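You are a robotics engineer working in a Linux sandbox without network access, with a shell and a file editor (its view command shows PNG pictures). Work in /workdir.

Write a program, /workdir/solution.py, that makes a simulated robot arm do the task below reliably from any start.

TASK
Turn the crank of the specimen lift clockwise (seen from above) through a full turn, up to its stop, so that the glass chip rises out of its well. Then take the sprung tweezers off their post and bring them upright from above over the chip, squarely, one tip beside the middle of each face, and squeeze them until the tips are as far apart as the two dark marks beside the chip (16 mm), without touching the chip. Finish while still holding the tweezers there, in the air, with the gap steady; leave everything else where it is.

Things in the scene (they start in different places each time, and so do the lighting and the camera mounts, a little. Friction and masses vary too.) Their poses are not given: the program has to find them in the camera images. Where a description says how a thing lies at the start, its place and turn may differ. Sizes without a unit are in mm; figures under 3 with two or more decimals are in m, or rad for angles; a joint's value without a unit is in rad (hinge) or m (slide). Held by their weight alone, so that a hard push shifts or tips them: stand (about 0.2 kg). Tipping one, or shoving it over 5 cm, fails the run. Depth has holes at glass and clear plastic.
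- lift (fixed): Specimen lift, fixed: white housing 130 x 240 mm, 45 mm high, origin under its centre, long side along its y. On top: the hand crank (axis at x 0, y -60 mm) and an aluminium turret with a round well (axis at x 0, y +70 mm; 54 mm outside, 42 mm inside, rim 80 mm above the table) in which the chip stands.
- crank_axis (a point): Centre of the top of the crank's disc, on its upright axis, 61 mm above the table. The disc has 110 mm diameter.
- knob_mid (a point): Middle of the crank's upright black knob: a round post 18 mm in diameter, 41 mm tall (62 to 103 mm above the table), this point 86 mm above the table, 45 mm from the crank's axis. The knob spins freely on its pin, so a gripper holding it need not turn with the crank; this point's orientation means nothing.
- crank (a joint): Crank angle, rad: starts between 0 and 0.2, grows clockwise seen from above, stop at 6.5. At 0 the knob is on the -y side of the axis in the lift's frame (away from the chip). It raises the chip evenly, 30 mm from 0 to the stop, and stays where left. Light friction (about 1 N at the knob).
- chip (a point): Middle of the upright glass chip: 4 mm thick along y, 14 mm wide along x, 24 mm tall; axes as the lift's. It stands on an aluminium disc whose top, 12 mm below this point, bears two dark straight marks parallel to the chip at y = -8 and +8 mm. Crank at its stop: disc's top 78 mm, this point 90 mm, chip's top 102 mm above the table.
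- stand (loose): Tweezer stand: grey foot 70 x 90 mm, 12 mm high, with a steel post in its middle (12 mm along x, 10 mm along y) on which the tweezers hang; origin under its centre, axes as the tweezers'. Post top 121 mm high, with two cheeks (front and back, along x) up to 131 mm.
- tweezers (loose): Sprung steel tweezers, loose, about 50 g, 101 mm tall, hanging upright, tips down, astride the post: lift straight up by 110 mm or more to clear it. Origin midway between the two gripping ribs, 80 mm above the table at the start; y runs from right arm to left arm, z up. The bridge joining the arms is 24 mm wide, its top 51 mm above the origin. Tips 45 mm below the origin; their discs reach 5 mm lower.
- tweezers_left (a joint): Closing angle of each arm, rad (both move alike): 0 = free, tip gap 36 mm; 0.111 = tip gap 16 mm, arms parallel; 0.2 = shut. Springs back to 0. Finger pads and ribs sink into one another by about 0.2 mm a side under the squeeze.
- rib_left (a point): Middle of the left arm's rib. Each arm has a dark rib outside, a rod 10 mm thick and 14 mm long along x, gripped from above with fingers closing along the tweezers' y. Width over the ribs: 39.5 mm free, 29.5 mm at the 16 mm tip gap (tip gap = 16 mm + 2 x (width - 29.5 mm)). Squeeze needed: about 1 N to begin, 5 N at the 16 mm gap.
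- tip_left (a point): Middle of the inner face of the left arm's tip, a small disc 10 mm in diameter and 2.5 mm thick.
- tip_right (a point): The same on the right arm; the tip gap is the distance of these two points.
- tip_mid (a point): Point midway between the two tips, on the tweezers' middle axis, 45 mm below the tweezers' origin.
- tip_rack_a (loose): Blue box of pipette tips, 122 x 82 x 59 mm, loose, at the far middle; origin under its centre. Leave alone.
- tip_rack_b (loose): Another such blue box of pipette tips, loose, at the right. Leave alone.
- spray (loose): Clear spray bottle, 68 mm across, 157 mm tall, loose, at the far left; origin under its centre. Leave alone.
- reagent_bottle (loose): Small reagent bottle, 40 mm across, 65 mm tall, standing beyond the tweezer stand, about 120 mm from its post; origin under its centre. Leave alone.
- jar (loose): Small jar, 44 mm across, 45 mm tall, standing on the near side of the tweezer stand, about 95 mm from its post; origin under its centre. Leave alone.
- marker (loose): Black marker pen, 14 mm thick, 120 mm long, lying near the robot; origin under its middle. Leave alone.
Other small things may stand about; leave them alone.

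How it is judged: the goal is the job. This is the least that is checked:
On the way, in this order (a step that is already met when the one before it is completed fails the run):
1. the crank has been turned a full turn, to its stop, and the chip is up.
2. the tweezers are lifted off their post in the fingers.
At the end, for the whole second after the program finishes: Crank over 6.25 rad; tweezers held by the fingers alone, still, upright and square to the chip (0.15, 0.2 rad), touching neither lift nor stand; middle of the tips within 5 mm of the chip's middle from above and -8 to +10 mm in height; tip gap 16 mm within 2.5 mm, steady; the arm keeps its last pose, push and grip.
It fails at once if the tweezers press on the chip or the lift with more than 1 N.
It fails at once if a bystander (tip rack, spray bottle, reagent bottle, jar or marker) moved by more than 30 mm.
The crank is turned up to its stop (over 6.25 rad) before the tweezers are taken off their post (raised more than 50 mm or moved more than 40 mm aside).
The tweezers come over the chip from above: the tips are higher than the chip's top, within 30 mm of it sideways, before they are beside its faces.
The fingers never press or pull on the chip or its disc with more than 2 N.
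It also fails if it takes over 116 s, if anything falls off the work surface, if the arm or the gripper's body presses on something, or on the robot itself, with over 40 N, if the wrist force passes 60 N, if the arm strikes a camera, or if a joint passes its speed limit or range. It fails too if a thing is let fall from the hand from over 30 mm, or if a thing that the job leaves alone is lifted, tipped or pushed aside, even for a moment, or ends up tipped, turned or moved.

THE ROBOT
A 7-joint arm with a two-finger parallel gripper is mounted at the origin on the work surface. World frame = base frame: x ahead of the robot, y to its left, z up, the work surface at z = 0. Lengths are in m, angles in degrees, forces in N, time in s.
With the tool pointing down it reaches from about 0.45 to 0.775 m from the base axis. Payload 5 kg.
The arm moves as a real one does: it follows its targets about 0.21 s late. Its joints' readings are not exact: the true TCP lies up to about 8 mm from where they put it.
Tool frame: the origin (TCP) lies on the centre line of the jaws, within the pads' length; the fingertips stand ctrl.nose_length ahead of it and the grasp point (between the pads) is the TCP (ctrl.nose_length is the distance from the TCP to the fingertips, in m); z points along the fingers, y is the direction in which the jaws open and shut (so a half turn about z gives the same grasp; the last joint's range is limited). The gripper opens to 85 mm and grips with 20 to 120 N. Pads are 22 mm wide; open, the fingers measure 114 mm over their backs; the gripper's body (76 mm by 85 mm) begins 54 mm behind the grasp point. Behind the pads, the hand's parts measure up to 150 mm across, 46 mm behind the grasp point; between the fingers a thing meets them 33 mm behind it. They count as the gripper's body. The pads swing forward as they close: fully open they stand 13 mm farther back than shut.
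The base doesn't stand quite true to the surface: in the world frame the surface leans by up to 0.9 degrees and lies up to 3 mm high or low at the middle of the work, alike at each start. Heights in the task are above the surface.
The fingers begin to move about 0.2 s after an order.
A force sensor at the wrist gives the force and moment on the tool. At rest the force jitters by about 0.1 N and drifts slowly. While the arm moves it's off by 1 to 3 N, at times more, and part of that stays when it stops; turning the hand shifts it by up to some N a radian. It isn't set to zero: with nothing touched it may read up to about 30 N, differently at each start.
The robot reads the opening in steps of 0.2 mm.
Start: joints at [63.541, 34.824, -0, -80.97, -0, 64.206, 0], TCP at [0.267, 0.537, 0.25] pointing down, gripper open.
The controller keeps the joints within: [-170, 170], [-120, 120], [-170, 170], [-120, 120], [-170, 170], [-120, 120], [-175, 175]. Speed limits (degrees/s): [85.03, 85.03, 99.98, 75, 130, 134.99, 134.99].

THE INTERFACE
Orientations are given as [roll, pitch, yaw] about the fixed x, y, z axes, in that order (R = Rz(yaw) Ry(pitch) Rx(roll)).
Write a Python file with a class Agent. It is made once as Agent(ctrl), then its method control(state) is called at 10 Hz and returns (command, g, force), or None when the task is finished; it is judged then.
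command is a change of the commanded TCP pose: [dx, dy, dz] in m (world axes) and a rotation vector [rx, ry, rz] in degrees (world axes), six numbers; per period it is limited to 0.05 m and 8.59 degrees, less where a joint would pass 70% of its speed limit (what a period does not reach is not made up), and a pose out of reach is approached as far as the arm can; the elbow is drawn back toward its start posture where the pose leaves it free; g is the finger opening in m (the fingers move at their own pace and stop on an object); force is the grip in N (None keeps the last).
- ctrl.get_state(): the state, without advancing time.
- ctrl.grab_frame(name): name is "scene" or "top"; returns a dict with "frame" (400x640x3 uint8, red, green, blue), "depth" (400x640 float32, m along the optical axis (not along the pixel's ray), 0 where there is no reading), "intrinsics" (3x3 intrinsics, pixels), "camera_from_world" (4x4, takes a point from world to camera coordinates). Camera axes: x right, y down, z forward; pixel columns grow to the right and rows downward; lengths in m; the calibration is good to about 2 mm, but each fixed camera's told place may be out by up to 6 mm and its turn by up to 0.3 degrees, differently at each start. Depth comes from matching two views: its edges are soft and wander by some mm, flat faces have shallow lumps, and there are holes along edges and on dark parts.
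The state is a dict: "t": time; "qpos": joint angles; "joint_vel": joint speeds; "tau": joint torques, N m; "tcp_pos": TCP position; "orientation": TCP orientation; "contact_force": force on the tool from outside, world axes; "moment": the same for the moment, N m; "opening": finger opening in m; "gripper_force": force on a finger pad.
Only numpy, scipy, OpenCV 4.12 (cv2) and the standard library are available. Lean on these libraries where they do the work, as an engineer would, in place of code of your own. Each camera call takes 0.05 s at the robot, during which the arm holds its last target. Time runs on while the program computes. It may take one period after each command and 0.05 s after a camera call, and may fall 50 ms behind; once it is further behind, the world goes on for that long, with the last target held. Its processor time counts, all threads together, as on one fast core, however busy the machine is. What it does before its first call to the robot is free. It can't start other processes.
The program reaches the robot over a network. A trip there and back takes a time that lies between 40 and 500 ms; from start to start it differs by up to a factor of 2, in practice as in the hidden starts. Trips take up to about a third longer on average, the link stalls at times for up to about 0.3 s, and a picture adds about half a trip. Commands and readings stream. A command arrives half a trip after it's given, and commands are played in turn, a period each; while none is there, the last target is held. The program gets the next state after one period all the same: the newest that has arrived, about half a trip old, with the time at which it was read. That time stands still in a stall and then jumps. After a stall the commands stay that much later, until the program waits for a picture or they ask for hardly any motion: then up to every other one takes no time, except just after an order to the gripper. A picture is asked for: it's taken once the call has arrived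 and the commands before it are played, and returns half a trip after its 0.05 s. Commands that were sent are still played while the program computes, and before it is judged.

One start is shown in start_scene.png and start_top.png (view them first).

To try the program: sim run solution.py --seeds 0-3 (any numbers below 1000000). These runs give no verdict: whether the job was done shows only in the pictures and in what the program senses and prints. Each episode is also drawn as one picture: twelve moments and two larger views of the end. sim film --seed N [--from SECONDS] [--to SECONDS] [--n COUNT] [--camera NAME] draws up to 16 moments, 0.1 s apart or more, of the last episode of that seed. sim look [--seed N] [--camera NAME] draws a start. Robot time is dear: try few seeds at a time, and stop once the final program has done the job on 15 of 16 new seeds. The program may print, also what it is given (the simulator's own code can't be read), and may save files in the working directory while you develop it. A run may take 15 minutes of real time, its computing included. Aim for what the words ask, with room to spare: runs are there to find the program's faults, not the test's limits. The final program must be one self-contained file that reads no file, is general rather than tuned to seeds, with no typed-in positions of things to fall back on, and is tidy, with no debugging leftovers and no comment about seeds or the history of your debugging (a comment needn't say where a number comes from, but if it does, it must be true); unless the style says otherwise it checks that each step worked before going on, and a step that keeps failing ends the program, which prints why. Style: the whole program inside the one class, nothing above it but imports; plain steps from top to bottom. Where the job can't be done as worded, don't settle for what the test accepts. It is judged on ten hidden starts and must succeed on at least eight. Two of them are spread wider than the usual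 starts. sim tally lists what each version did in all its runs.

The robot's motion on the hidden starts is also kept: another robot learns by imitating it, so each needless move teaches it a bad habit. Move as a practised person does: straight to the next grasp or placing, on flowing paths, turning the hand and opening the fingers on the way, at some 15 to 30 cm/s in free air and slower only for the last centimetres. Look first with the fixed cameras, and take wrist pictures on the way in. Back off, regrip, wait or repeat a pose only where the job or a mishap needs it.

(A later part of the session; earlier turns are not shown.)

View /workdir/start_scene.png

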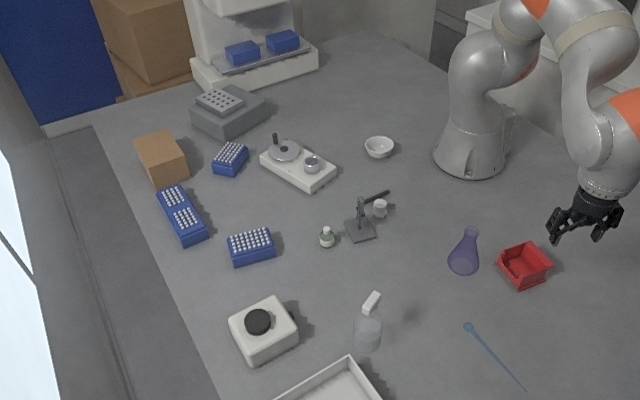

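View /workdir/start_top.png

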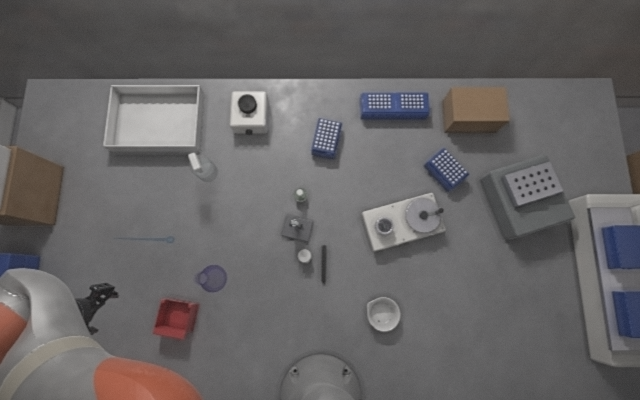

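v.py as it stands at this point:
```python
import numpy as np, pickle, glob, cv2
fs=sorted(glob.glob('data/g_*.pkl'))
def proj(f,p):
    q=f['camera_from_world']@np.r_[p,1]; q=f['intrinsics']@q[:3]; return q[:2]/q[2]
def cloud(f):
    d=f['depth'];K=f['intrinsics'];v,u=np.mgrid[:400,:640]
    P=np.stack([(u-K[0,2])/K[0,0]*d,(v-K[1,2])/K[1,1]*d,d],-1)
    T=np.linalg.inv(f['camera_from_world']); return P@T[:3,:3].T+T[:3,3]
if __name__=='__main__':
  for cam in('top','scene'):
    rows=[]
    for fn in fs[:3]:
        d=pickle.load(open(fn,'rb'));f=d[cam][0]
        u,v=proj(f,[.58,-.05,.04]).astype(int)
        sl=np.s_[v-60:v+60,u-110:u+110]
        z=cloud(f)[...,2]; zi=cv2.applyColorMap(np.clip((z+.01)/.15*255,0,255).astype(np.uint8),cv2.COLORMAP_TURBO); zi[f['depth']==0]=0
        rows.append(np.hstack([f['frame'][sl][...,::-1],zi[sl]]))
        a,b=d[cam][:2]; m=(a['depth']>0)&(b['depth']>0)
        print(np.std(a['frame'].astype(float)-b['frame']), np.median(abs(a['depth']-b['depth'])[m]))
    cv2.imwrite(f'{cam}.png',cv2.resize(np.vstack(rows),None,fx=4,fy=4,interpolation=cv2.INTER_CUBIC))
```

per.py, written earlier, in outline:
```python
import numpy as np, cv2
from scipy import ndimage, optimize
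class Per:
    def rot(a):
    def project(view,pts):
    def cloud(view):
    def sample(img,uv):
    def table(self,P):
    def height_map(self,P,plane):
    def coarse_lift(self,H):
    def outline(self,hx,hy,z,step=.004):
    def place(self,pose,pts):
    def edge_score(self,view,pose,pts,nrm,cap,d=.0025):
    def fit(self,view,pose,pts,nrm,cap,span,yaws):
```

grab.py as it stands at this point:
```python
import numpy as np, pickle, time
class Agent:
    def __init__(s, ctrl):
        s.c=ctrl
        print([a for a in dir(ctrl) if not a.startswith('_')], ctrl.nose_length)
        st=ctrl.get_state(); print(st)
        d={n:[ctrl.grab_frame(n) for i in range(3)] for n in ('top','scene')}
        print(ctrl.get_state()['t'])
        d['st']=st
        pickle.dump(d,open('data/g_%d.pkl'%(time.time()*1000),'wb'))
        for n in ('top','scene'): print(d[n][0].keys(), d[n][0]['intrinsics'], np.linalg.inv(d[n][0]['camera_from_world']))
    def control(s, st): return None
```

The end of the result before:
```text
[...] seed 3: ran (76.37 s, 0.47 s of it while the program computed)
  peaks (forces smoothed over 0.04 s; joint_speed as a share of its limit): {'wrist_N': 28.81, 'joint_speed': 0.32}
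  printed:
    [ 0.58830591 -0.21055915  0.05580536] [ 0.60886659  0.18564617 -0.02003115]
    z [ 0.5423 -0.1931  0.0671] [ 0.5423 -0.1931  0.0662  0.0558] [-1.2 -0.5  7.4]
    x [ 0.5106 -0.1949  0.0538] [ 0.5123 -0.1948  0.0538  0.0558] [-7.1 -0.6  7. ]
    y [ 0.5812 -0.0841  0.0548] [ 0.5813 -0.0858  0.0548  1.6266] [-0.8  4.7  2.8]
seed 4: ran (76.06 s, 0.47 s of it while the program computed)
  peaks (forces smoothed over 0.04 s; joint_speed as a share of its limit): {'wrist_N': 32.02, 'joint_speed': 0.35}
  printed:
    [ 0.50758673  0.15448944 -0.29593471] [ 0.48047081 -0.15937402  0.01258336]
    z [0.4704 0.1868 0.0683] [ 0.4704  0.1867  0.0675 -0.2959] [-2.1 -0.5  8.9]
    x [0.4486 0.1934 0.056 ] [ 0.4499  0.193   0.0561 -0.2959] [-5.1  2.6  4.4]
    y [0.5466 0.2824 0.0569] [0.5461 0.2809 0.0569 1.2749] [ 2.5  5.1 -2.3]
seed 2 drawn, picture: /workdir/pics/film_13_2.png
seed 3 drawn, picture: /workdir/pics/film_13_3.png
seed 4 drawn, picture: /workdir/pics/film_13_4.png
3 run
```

```bash
cd /workdir; cat > t3.py <<'E'
from v import *
rows=[]
for fn in sorted(glob.glob('data/e2_*'))[:2]:
    d=pickle.load(open(fn,'rb'))
    r=[]
    for name,cam,f,st,cmd in d['pics']:
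        if name in('yaw',):
            p=st['tcp_pos'];u,v=proj(f,p).astype(int)
            r.append(cv2.resize(np.clip(f['frame'][v-50:v+20,u-32:u+32,::-1]*1.6,0,255).astype(np.uint8),None,fx=6,fy=6,interpolation=cv2.INTER_CUBIC))
    r.append(r[0]*0)
    rows+=[np.hstack(r[:5]),np.hstack(r[5:])]
cv2.imwrite('a.png',np.vstack(rows))
E
python3 t3.py
```

View /workdir/a.png

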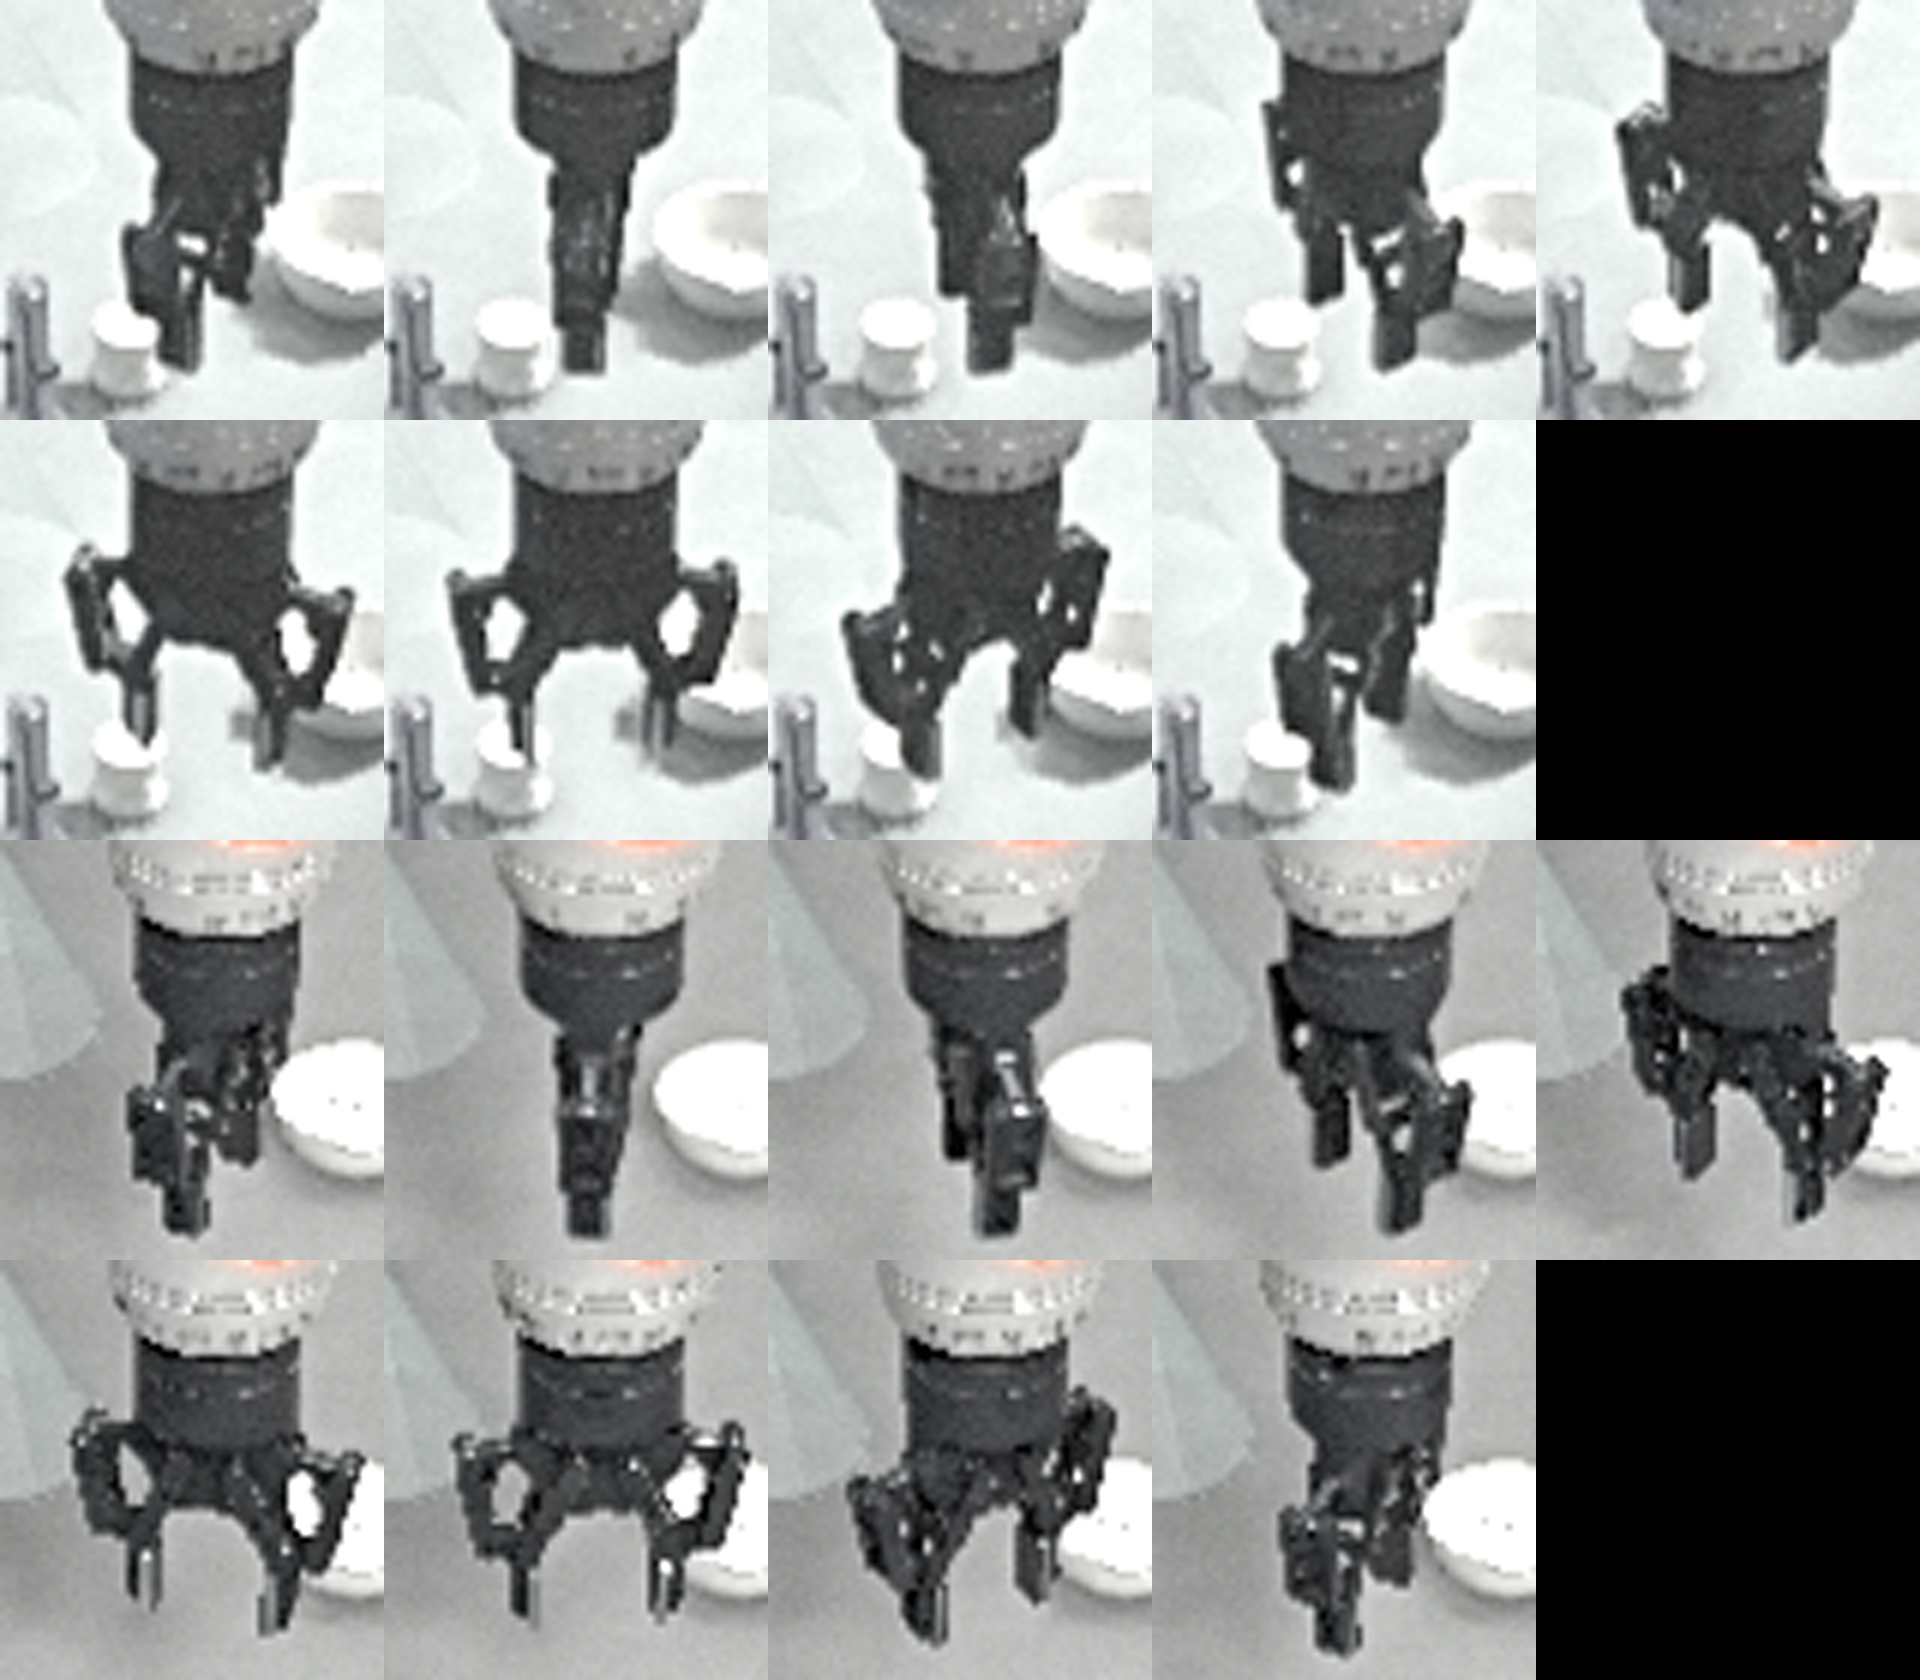

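```bash
cd /workdir; cat > t4.py <<'E'
from v import *
from per import *
import sys
p=Per()
names='r top cylb bx by bh palm  dy0 dh0 dy1 dh1 dr dx  cy0 ch0 cy1 ch1 cr cx  sy0 sh0 sy1 sh1 sr sx  fr fx py0 py1 px ptop'.split()
x0=np.array([37.5,152,115,20,40,85,70, 31,89,63,86,5,9, 63,86,53,36,6,14, 13,83,35,30,6,18, 6,13,29,35,11,22.])
def parts(x):
    q=dict(zip(names,x));a=np.linspace(0,2*np.pi,24,endpoint=False)
    ring=lambda r,h:np.c_[r*np.cos(a),r*np.sin(a),0*a+h]
    box=lambda X,Y,H:np.array([[i,j,k] for i in(-X,X) for j in Y for k in H])
    def link(y0,h0,y1,h1,r,w): return np.array([[s*w,y+r*np.cos(t),h+r*np.sin(t)] for s in(-1,1) for y,h in((y0,h0),(y1,h1)) for t in a[::3]])
    out=[np.r_[ring(q['r'],q['top']),ring(q['r'],q['cylb']),box(q['bx'],(-q['by'],q['by']),[q['bh']])],box(q['bx'],(-25,25),(q['palm'],100))]
    f=[link(*x[7:13]),link(*x[13:19]),link(*x[19:25]),link(q['cy1'],q['ch1'],q['sy1'],q['sh1'],q['fr'],q['fx']),box(q['px'],(q['py0'],q['py1']),(-15,q['ptop']))]
    return out+f+[g*[1,-1,1] for g in f],np.r_[ring(q['r'],q['top']),ring(q['r']+8,q['top']+40)]
def contour(view,tcp,yaw,x):
    ps,fl=parts(x);R=p.rot(yaw);o=np.floor(p.project(view,tcp))-[45,65];k=6
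    M=np.zeros((95*k,90*k),np.uint8)
    for g,c in [(g,255) for g in ps]+[(fl,0)]:
        uv=(p.project(view,g*.001@R.T+tcp)-o)*k
        cv2.fillConvexPoly(M,cv2.convexHull(np.round(uv*16).astype(np.int32)),c,cv2.LINE_8,4)
    B=cv2.GaussianBlur(M.astype(np.float32),(0,0),3)
    c=np.vstack(cv2.findContours(M,cv2.RETR_LIST,cv2.CHAIN_APPROX_NONE)[0])[::2,0]
    n=-np.c_[cv2.Sobel(B,-1,1,0)[c[:,1],c[:,0]],cv2.Sobel(B,-1,0,1)[c[:,1],c[:,0]]];l=np.linalg.norm(n,axis=1);ok=l>120
    return c[ok]/k+o,n[ok]/l[ok,None]
def score(view,c,n,s):
    a,b=p.sample(view['gray'],np.stack([c+s+.7*n,c+s-.7*n]))
    return np.tanh((a-b)/view['cap']).mean()
def shift(view,c,n,s0=None):
    if s0 is None: s0=max((np.array([i,j],float) for i in range(-8,9) for j in range(-8,9)),key=lambda s:score(view,c[::3],n[::3],s))
    r=optimize.minimize(lambda s:-score(view,c,n,s),s0,method='Nelder-Mead',options=dict(initial_simplex=s0+np.array([[0,0],[.4,0],[0,.4]]),xatol=.01,fatol=1e-4))
    return r.x,-r.fun
def load():
  obs=[]
  for e,fn in enumerate(sorted(glob.glob('data/e2_*'))):
    d=pickle.load(open(fn,'rb'))
    for name,cam,f,st,cmd in d['pics']:
        if name in('yaw','knob','stand'):
            f['gray']=cv2.GaussianBlur(f['frame'].astype(np.float32).mean(2),(0,0),.5);f['cap']=.4*np.median(f['gray'])
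            obs.append((e,name,f,st['tcp_pos'],cmd[3]))
  return obs
if __name__=='__main__':
  obs=load();x=x0.copy()
  for it in range(4):
    sh=[shift(f,*contour(f,t,y,x)) for e,n,f,t,y in obs]
    S=[np.mean([s[0] for s,o in zip(sh,obs) if o[0]==ob[0] and o[1]==ob[1]],0) for ob in obs]
    print(it,np.mean([s[1] for s in sh]),np.std([s[0]-m for s,m,o in zip(sh,S,obs) if o[1]=='yaw'],0),flush=True)
    if it==3: break
    tot=lambda x:np.mean([score(f,*contour(f,t,y,x),s) for (e,n,f,t,y),s in zip(obs,S)])-2e-5*((x-x0)**2).sum()
    cur=tot(x)
    for i in range(len(x)):
        for st in([3,1.5],[2,1],[1,.5])[it]:
            for sg in(1,-1):
                while True:
                    z=x.copy();z[i]+=sg*st;v=tot(z)
                    if v>cur: x,cur=z,v
                    else: break
  print(dict(zip(names,x.tolist())));np.save('hand.npy',x)
  ims=[]
  for (e,n,f,t,y),s in zip(obs,sh):
    print(e,n,round(y,2),s[0].round(2),round(s[1],2))
    u,v=proj(f,t).astype(int);im=cv2.resize(np.clip(f['frame'][v-50:v+20,u-32:u+32,::-1]*1.6,0,255).astype(np.uint8),None,fx=6,fy=6,interpolation=cv2.INTER_CUBIC)
    for c in (contour(f,t,y,x)[0]+s[0]-[u-32,v-50]+.5)*6: cv2.circle(im,tuple(c.astype(int).tolist()),0,(0,0,255))
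    ims.append(im)
  cv2.imwrite('a.png',np.vstack([np.hstack(ims[11:16]),np.hstack(ims[16:21])]))
E
time python3 t4.py
```

View /workdir/a.png

```text
0 0.5034857907078483 [0.15010677 1.28019369]
1 0.6491288362127362 [0.10583989 0.05857989]
2 0.6779195106390751 [0.08833083 0.06819606]
3 0.6938305172053251 [0.07537279 0.05919654]
{'r': 36.0, 'top': 154.0, 'cylb': 109.0, 'bx': 6.5, 'by': 38.0, 'bh': 87.0, 'palm': 64.5, 'dy0': 28.0, 'dh0': 76.0, 'dy1': 62.5, 'dh1': 76.5, 'dr': 6.5, 'dx': 9.5, 'cy0': 60.0, 'ch0': 79.0, 'cy1': 53.0, 'ch1': 32.5, 'cr': 5.0, 'cx': 12.5, 'sy0': 14.0, 'sh0': 82.0, 'sy1': 31.0, 'sh1': 34.0, 'sr': 5.5, 'sx': 16.0, 'fr': 6.0, 'fx': 12.0, 'py0': 25.5, 'py1': 38.0, 'px': 9.0, 'ptop': 27.0}
0 stand 0.01 [ 1.3  -0.82] 0.77
0 knob -0.3 [ 1.69 -1.3 ] 0.73
0 yaw -1.05 [ 1.4  -0.97] 0.8
0 yaw -0.7 [ 1.39 -1.05] 0.81
0 yaw -0.35 [ 1.47 -0.96] 0.8
0 yaw 0.0 [ 1.45 -0.88] 0.78
0 yaw 0.35 [ 1.46 -0.86] 0.74
0 yaw 0.7 [ 1.32 -0.8 ] 0.69
0 yaw 1.05 [ 1.52 -0.9 ] 0.69
0 yaw 1.57 [ 1.56 -0.84] 0.77
0 yaw 2.09 [ 1.51 -0.97] 0.81
1 stand 0.06 [2.75 3.53] 0.65
1 knob -0.29 [2.87 2.84] 0.64
1 yaw -1.05 [2.47 2.89] 0.69
1 yaw -0.7 [2.48 2.89] 0.73
1 yaw -0.35 [2.53 3.02] 0.71
1 yaw 0.0 [2.64 3.02] 0.71
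1 yaw 0.35 [2.53 2.94] 0.67
1 yaw 0.7 [2.38 2.99] 0.6
1 yaw 1.05 [2.54 2.93] 0.57
1 yaw 1.57 [2.67 2.97] 0.67
1 yaw 2.09 [2.56 2.88] 0.69
2 stand -0.02 [0.82 1.22] 0.6
2 knob 0.06 [-0.07  0.97] 0.64
2 yaw -1.05 [0.28 0.72] 0.68
2 yaw -0.7 [0.26 0.67] 0.7
2 yaw -0.35 [0.3  0.76] 0.7
2 yaw 0.0 [0.37 0.72] 0.68
2 yaw 0.35 [0.31 0.83] 0.64
2 yaw 0.7 [0.26 0.81] 0.6
2 yaw 1.05 [0.47 0.75] 0.57
2 yaw 1.57 [0.44 0.75] 0.65
2 yaw 2.09 [0.37 0.71] 0.69

real	0m32.152s
user	0m35.075s
sys	0m5.733s
```

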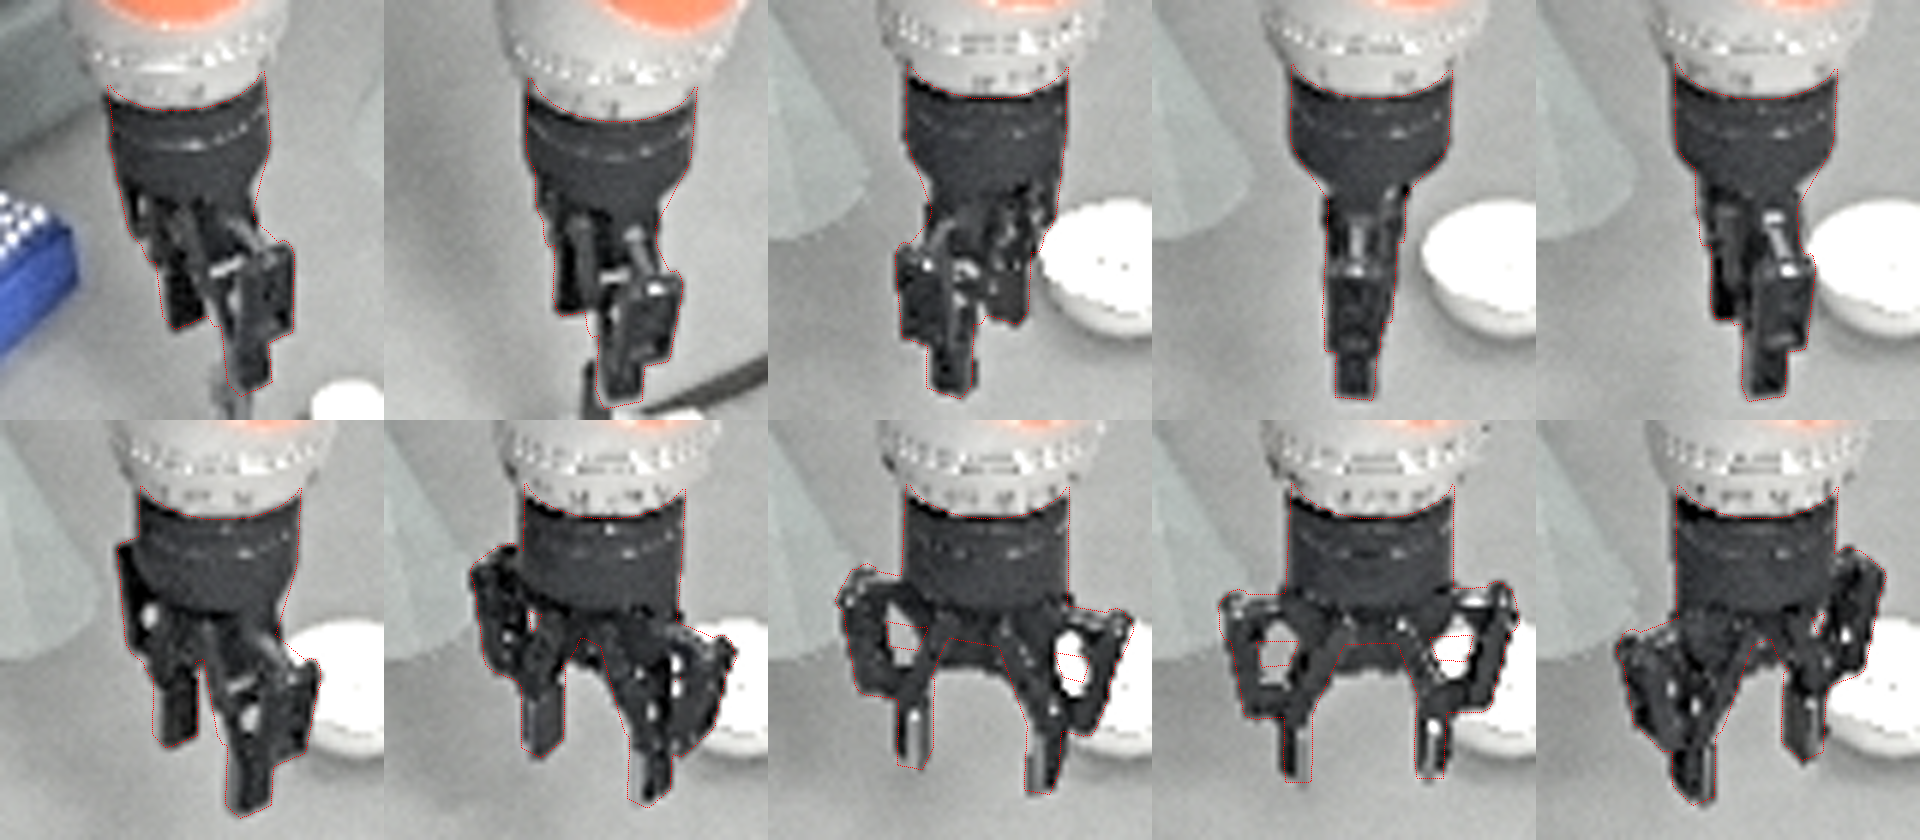

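```bash
cd /workdir; sed -i 's/^x0=.*/x0=np.array([36.5,154,112,26,38,75,58, 28,84,62.5,76.5,6.5,9.5, 60,79,53,32.5,5,12.5, 14,82,31,34,5.5,16, 6,12,25.5,38,9,27.])/; s/\[3,1.5\],\[2,1\],\[1,.5\]/[8,4,2],[4,2,1],[1,.5]/' t4.py; python3 t4.py | head -5
cat > grab.py <<'E'
import numpy as np, pickle, time
class Agent:
    def __init__(s, ctrl):
        d={n:[ctrl.grab_frame(n) for i in range(2)] for n in ('top','scene')}
        k='%d'%(d['top'][0]['camera_from_world'][0,3]*1e6)
        pickle.dump(d,open('data/g_2_%s.pkl'%k,'wb')); print(k)
    def control(s, st): return None
E
sim run grab.py --seeds 6-17 | grep -v -e peaks -e printed | paste - - ; cat > t5.py <<'E'
from v import *
ims=[cv2.resize(pickle.load(open(fn,'rb'))['scene'][0]['frame'][80:380,160:480,::-1],None,fx=1,fy=1) for fn in fs]
cv2.imwrite('b.png',np.vstack([np.hstack(ims[i:i+6]) for i in(0,6,12)]))
E
python3 t5.py
```

View /workdir/b.png

```text
0 0.6184452374776205 [0.10172929 0.0685958 ]
1 0.7067055629961418 [0.0952373 0.0691476]
2 0.7119725707805518 [0.07318571 0.06655265]
3 0.7148105231198397 [0.08917858 0.05603236]
{'r': 37.0, 'top': 154.5, 'cylb': 111.0, 'bx': 11.0, 'by': 35.0, 'bh': 81.0, 'palm': 51.0, 'dy0': 28.0, 'dh0': 78.0, 'dy1': 57.5, 'dh1': 72.0, 'dr': 6.5, 'dx': 9.5, 'cy0': 61.5, 'ch0': 79.0, 'cy1': 53.0, 'ch1': 32.5, 'cr': 5.0, 'cx': 12.0, 'sy0': 13.0, 'sh0': 82.0, 'sy1': 31.0, 'sh1': 36.0, 'sr': 6.0, 'sx': 15.0, 'fr': 6.0, 'fx': 12.0, 'py0': 25.5, 'py1': 38.5, 'px': 8.5, 'ptop': 31.0}
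seed 6: ran (3.6 s)	    -31154
seed 7: ran (3.7 s)	    -50126
seed 8: ran (3.25 s)	    32222
seed 9: ran (3.11 s)	    18786
seed 10: ran (4.4 s)	    -33033
seed 11: ran (4.43 s)	    -24866
seed 12: ran (3.53 s)	    31910
seed 13: ran (4.61 s)	    -580
seed 14: ran (4.06 s)	    -23673
seed 15: ran (3.3 s)	    -9620
seed 16: ran (3.67 s)	    -49928
seed 17: ran (3.61 s)	    -1023
12 run
```

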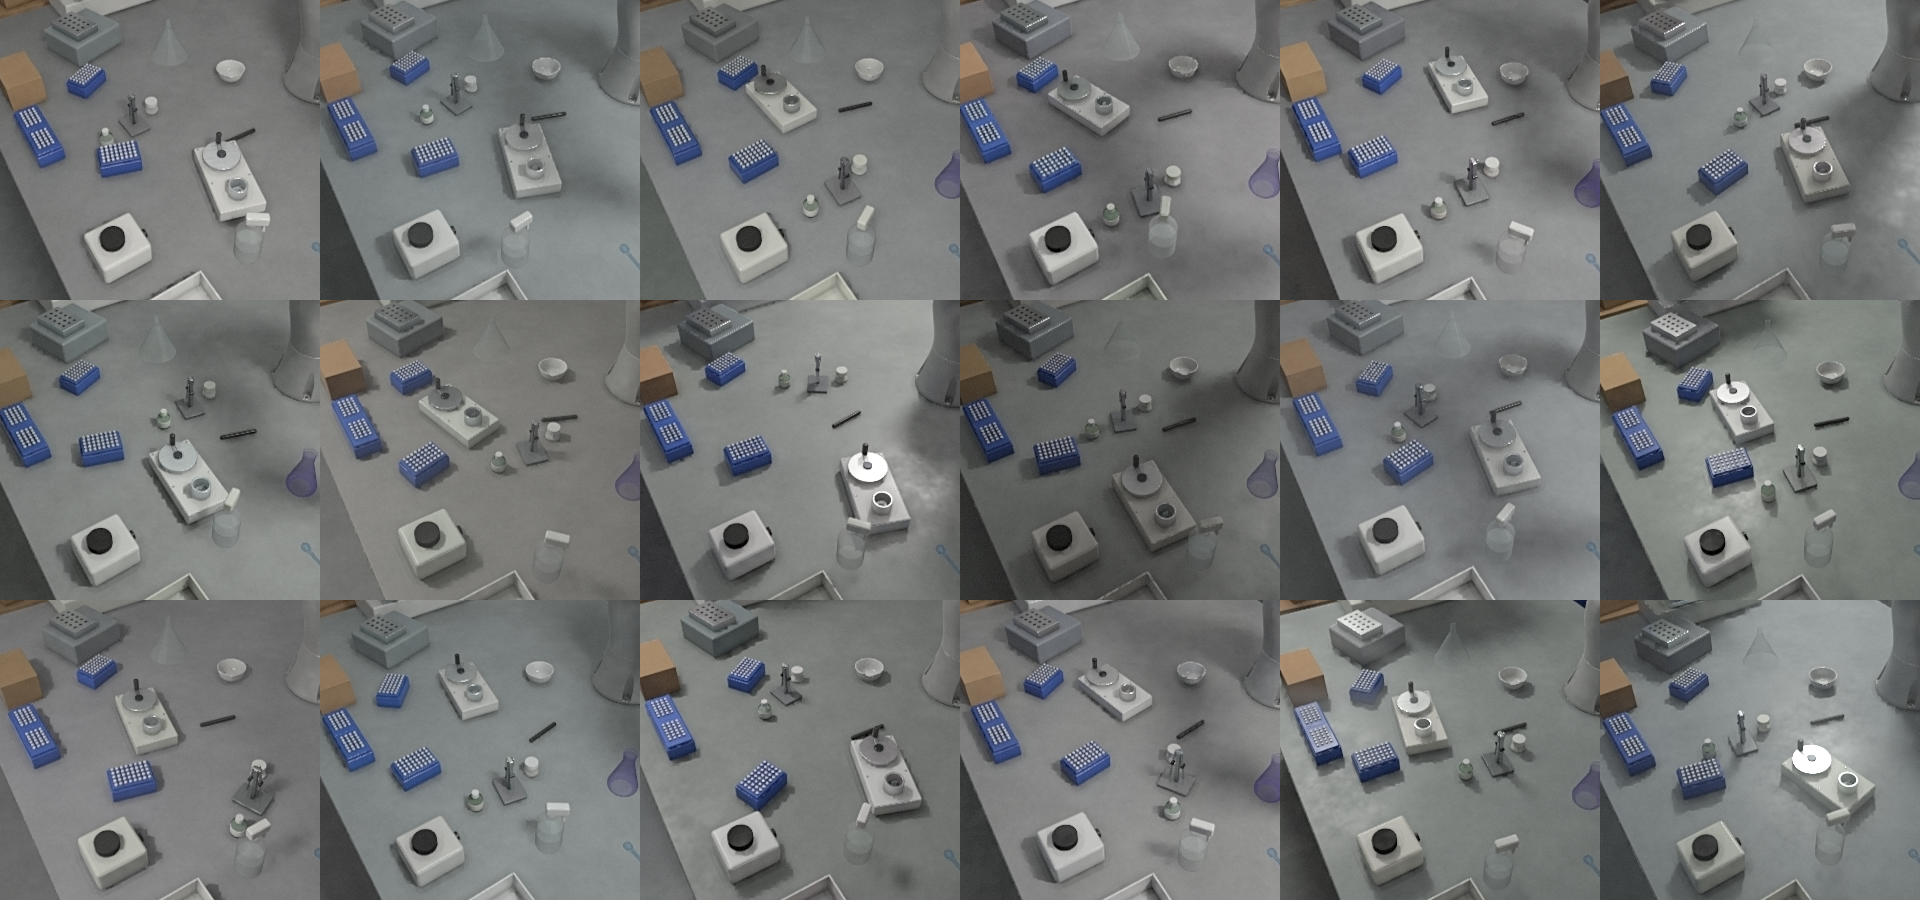

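```bash
cd /workdir; cat > t6.py <<'E'
from v import *
from per import *
np.set_printoptions(suppress=True,linewidth=170)
p=Per();res={}
def coarse_stand(H):
    g=np.hypot(*np.mgrid[-12:13,-12:13])*.005
    Hc=np.clip(H,0,.2)
    core=cv2.blur(((H>.095)&(H<.145)).astype(np.float32),(3,3))
    ring=((g>.04)&(g<.06)).astype(np.float32)
    busy=cv2.filter2D((H>.03).astype(np.float32),-1,ring/ring.sum())
    tall=cv2.dilate(H,np.ones((9,9)))>.145
    s=cv2.GaussianBlur(core,(0,0),1)-2*busy-tall
    i=np.unravel_index(s.argmax(),s.shape)
    s2=s.copy();s2[max(i[0]-8,0):i[0]+9,max(i[1]-8,0):i[1]+9]=-9;j=np.unravel_index(s2.argmax(),s.shape)
    return s[i],np.array([.25+i[0]*.005,-.55+i[1]*.005,0]),s2.max(),np.array([.25+j[0]*.005,-.55+j[1]*.005])
A=[];B=[]
for fn in fs:
    d=pickle.load(open(fn,'rb'));top=p.prep(d['top'][0]);sc=p.prep(d['scene'][0])
    P=p.cloud(top);p.plane=p.table(P);H=p.height_map(P,p.plane);c,L=p.coarse_lift(H);q,S,q2,S2=coarse_stand(H)
    pl=np.r_[p.plane,p.table(p.cloud(sc))]
    p.plane=np.array([.002,.005,-.001]);r={}
    for n,v in(('top',top),('scene',sc)):
        l,s1=p.fit(v,L,*p.outline(.065,.12,.045),.5,np.arange(-4,5)*.005,np.arange(-2,3)*.04)
        s,s2=p.fit(v,S+np.r_[(l-L)[:2],0],*p.outline(.035,.045,.012,.002),.15,np.arange(-3,4)*.004,np.arange(-8,9)*.1)
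        r[n]=l,s
        im=np.mean([g['frame'] for g in d[n]],0)[...,::-1]
        u,w=proj(v,[s[0],s[1],.05]).astype(int);im=im[w-26:w+26,u-22:u+22];im=im*140/np.median(im)
        im=cv2.resize(np.clip(im,0,255).astype(np.uint8),None,fx=7,fy=7,interpolation=cv2.INTER_CUBIC)
        pts=np.r_[p.outline(.035,.045,.012,.008)[0],[[0,y,z] for y,z in((0,.131),(.0147,.08),(-.0147,.08),(.019,.035),(-.019,.035),(0,.012))]]
        for c_ in (p.project(v,p.place(s,pts))-[u-22,w-26]+.5)*7: cv2.circle(im,tuple(c_.astype(int).tolist()),1,(0,0,255))
        (A if n=='top' else B).append(im)
    print(round(float(c)**.5,4),round(q,2),round(q2,2),S2.round(2),(r['top'][0]*[1e3,1e3,57.3]).round(),(r['top'][1]*[1e3,1e3,57.3]).round(),((r['scene'][0]-r['top'][0])*[1e3,1e3,57.3]).round(1),((r['scene'][1]-r['top'][1]-r['scene'][0]+r['top'][0])*[1e3,1e3,57.3]).round(1),(pl[[0,1,3,4]]*1e3).round(1))
    res[fn]=r,L,S
pickle.dump(res,open('init.pkl','wb'))
for n,I in(('a',A),('b',B)): cv2.imwrite(n+'.png',np.vstack([np.hstack(I[i:i+6]) for i in(0,6,12)]))
E
python3 t6.py
```

View /workdir/a.png

View /workdir/b.png

```text
0.0104 0.76 0.28 [ 0.86 -0.44] [544. 201. 344.] [ 658. -151.    3.] [-2.6 12.1  0.1] [-7.3  2.8 -3.5] [ 6.8  5.2  2.6 10.2]
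0.0109 0.73 0.18 [ 0.86 -0.44] [529. 127. 341.] [ 596. -205.   12.] [-10.9   0.9   0.2] [-4.8 -1.9 -3.4] [2.5 6.9 3.  8.7]
0.0117 0.72 0.16 [ 0.86 -0.45] [ 586. -214.    3.] [609. 188.  -2.] [5.  6.5 0.2] [-5.4 -4.  -3. ] [2.7 0.8 4.  2.7]
0.0106 0.78 0.26 [ 0.85 -0.44] [ 602. -181.   18.] [637. 220. -15.] [14.  -0.3 -0.2] [-7.3 15.8 63.9] [ 1.1 10.   5.   5.3]
0.012 0.79 0.22 [ 0.86 -0.45] [ 439. -237.  351.] [627. 168.  -4.] [ 5.8 -5.   0.1] [-7.5  1.4 -6.4] [ 1.   5.1 -0.1  3.7]
0.0102 0.73 0.25 [ 0.84 -0.44] [506. 153. 343.] [ 480. -159.    1.] [2.5 2.3 0.3] [-0.3  1.8  0.2] [-0.8  6.4  0.4  5.4]
0.0115 0.71 0.17 [ 0.85 -0.44] [599. 165. 355.] [407. -81. -36.] [15.6 -1.8  0.3] [ 10.8 -11.   22. ] [-0.7  6.9  3.2  3.7]
0.0122 0.65 0.18 [ 0.85 -0.45] [ 630. -142.   14.] [506.  91. -11.] [9.5 5.2 0.4] [-4.7 -0.6 -7.5] [3.2 4.3 4.2 8.5]
0.0097 0.79 0.2 [ 0.84 -0.45] [513. 259. 341.] [ 379. -229.  -16.] [8.3 0.4 0.2] [ -2.7  -0.2 -19.2] [ 1.3  4.5 -0.6  6. ]
0.0109 0.55 0.19 [ 0.85 -0.45] [640. 232. 355.] [543. -91. -18.] [11.8  5.6  0.3] [-4.5 -4.6 -0.7] [2.9 1.1 2.8 6.7]
0.0108 0.69 0.09 [ 0.65 -0.55] [502. 138. 346.] [ 625. -145.   16.] [4.8 9.7 0. ] [-1.7 -3.  -6.6] [2.5 9.  6.9 8. ]
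0.011 0.53 0.26 [ 0.85 -0.45] [ 599. -192.  354.] [589. 128.  -8.] [10.  19.7  0.2] [-8.9 -4.8 -2.7] [2.6 1.4 0.4 9.6]
0.0111 0.62 0.26 [0.64 0.44] [ 608. -135.  349.] [506. 277.  23.] [-0.6  6.5 -0.1] [ -1.4 -10.1   0.8] [ 4.8  4.9 -1.4  5.1]
0.0111 0.69 0.24 [ 0.86 -0.45] [ 506. -249.  350.] [626. 177.  -5.] [-4.8  0.4 -0.3] [-7.5 -2.7 -5.5] [6.5 6.1 5.3 3.5]
0.0113 0.61 0.16 [ 0.86 -0.44] [468. 212. 342.] [ 544. -233.   10.] [ 3.6  4.3 -0.2] [-5.7  1.4  2.1] [-0.7  7.8  4.4  9.6]
0.0105 0.52 0.19 [ 0.86 -0.45] [ 526. -235.   11.] [559. 184.  34.] [-3.1  8.3  0. ] [-4.1 -2.9 -0.6] [2.2 4.3 0.8 7.9]
0.0108 0.49 0.18 [ 0.86 -0.44] [ 629. -148.  347.] [500. 107. -10.] [ 5.1 -1.3  0.1] [-14.9   7.2 -36.4] [5.3 8.1 8.9 1.4]
0.0116 0.4 0.23 [ 0.86 -0.45] [513. 185.  11.] [634. -84. -17.] [ 5.8  2.  -0.2] [-4.4  2.5  5.9] [2.4 5.7 7.2 0.9]
```

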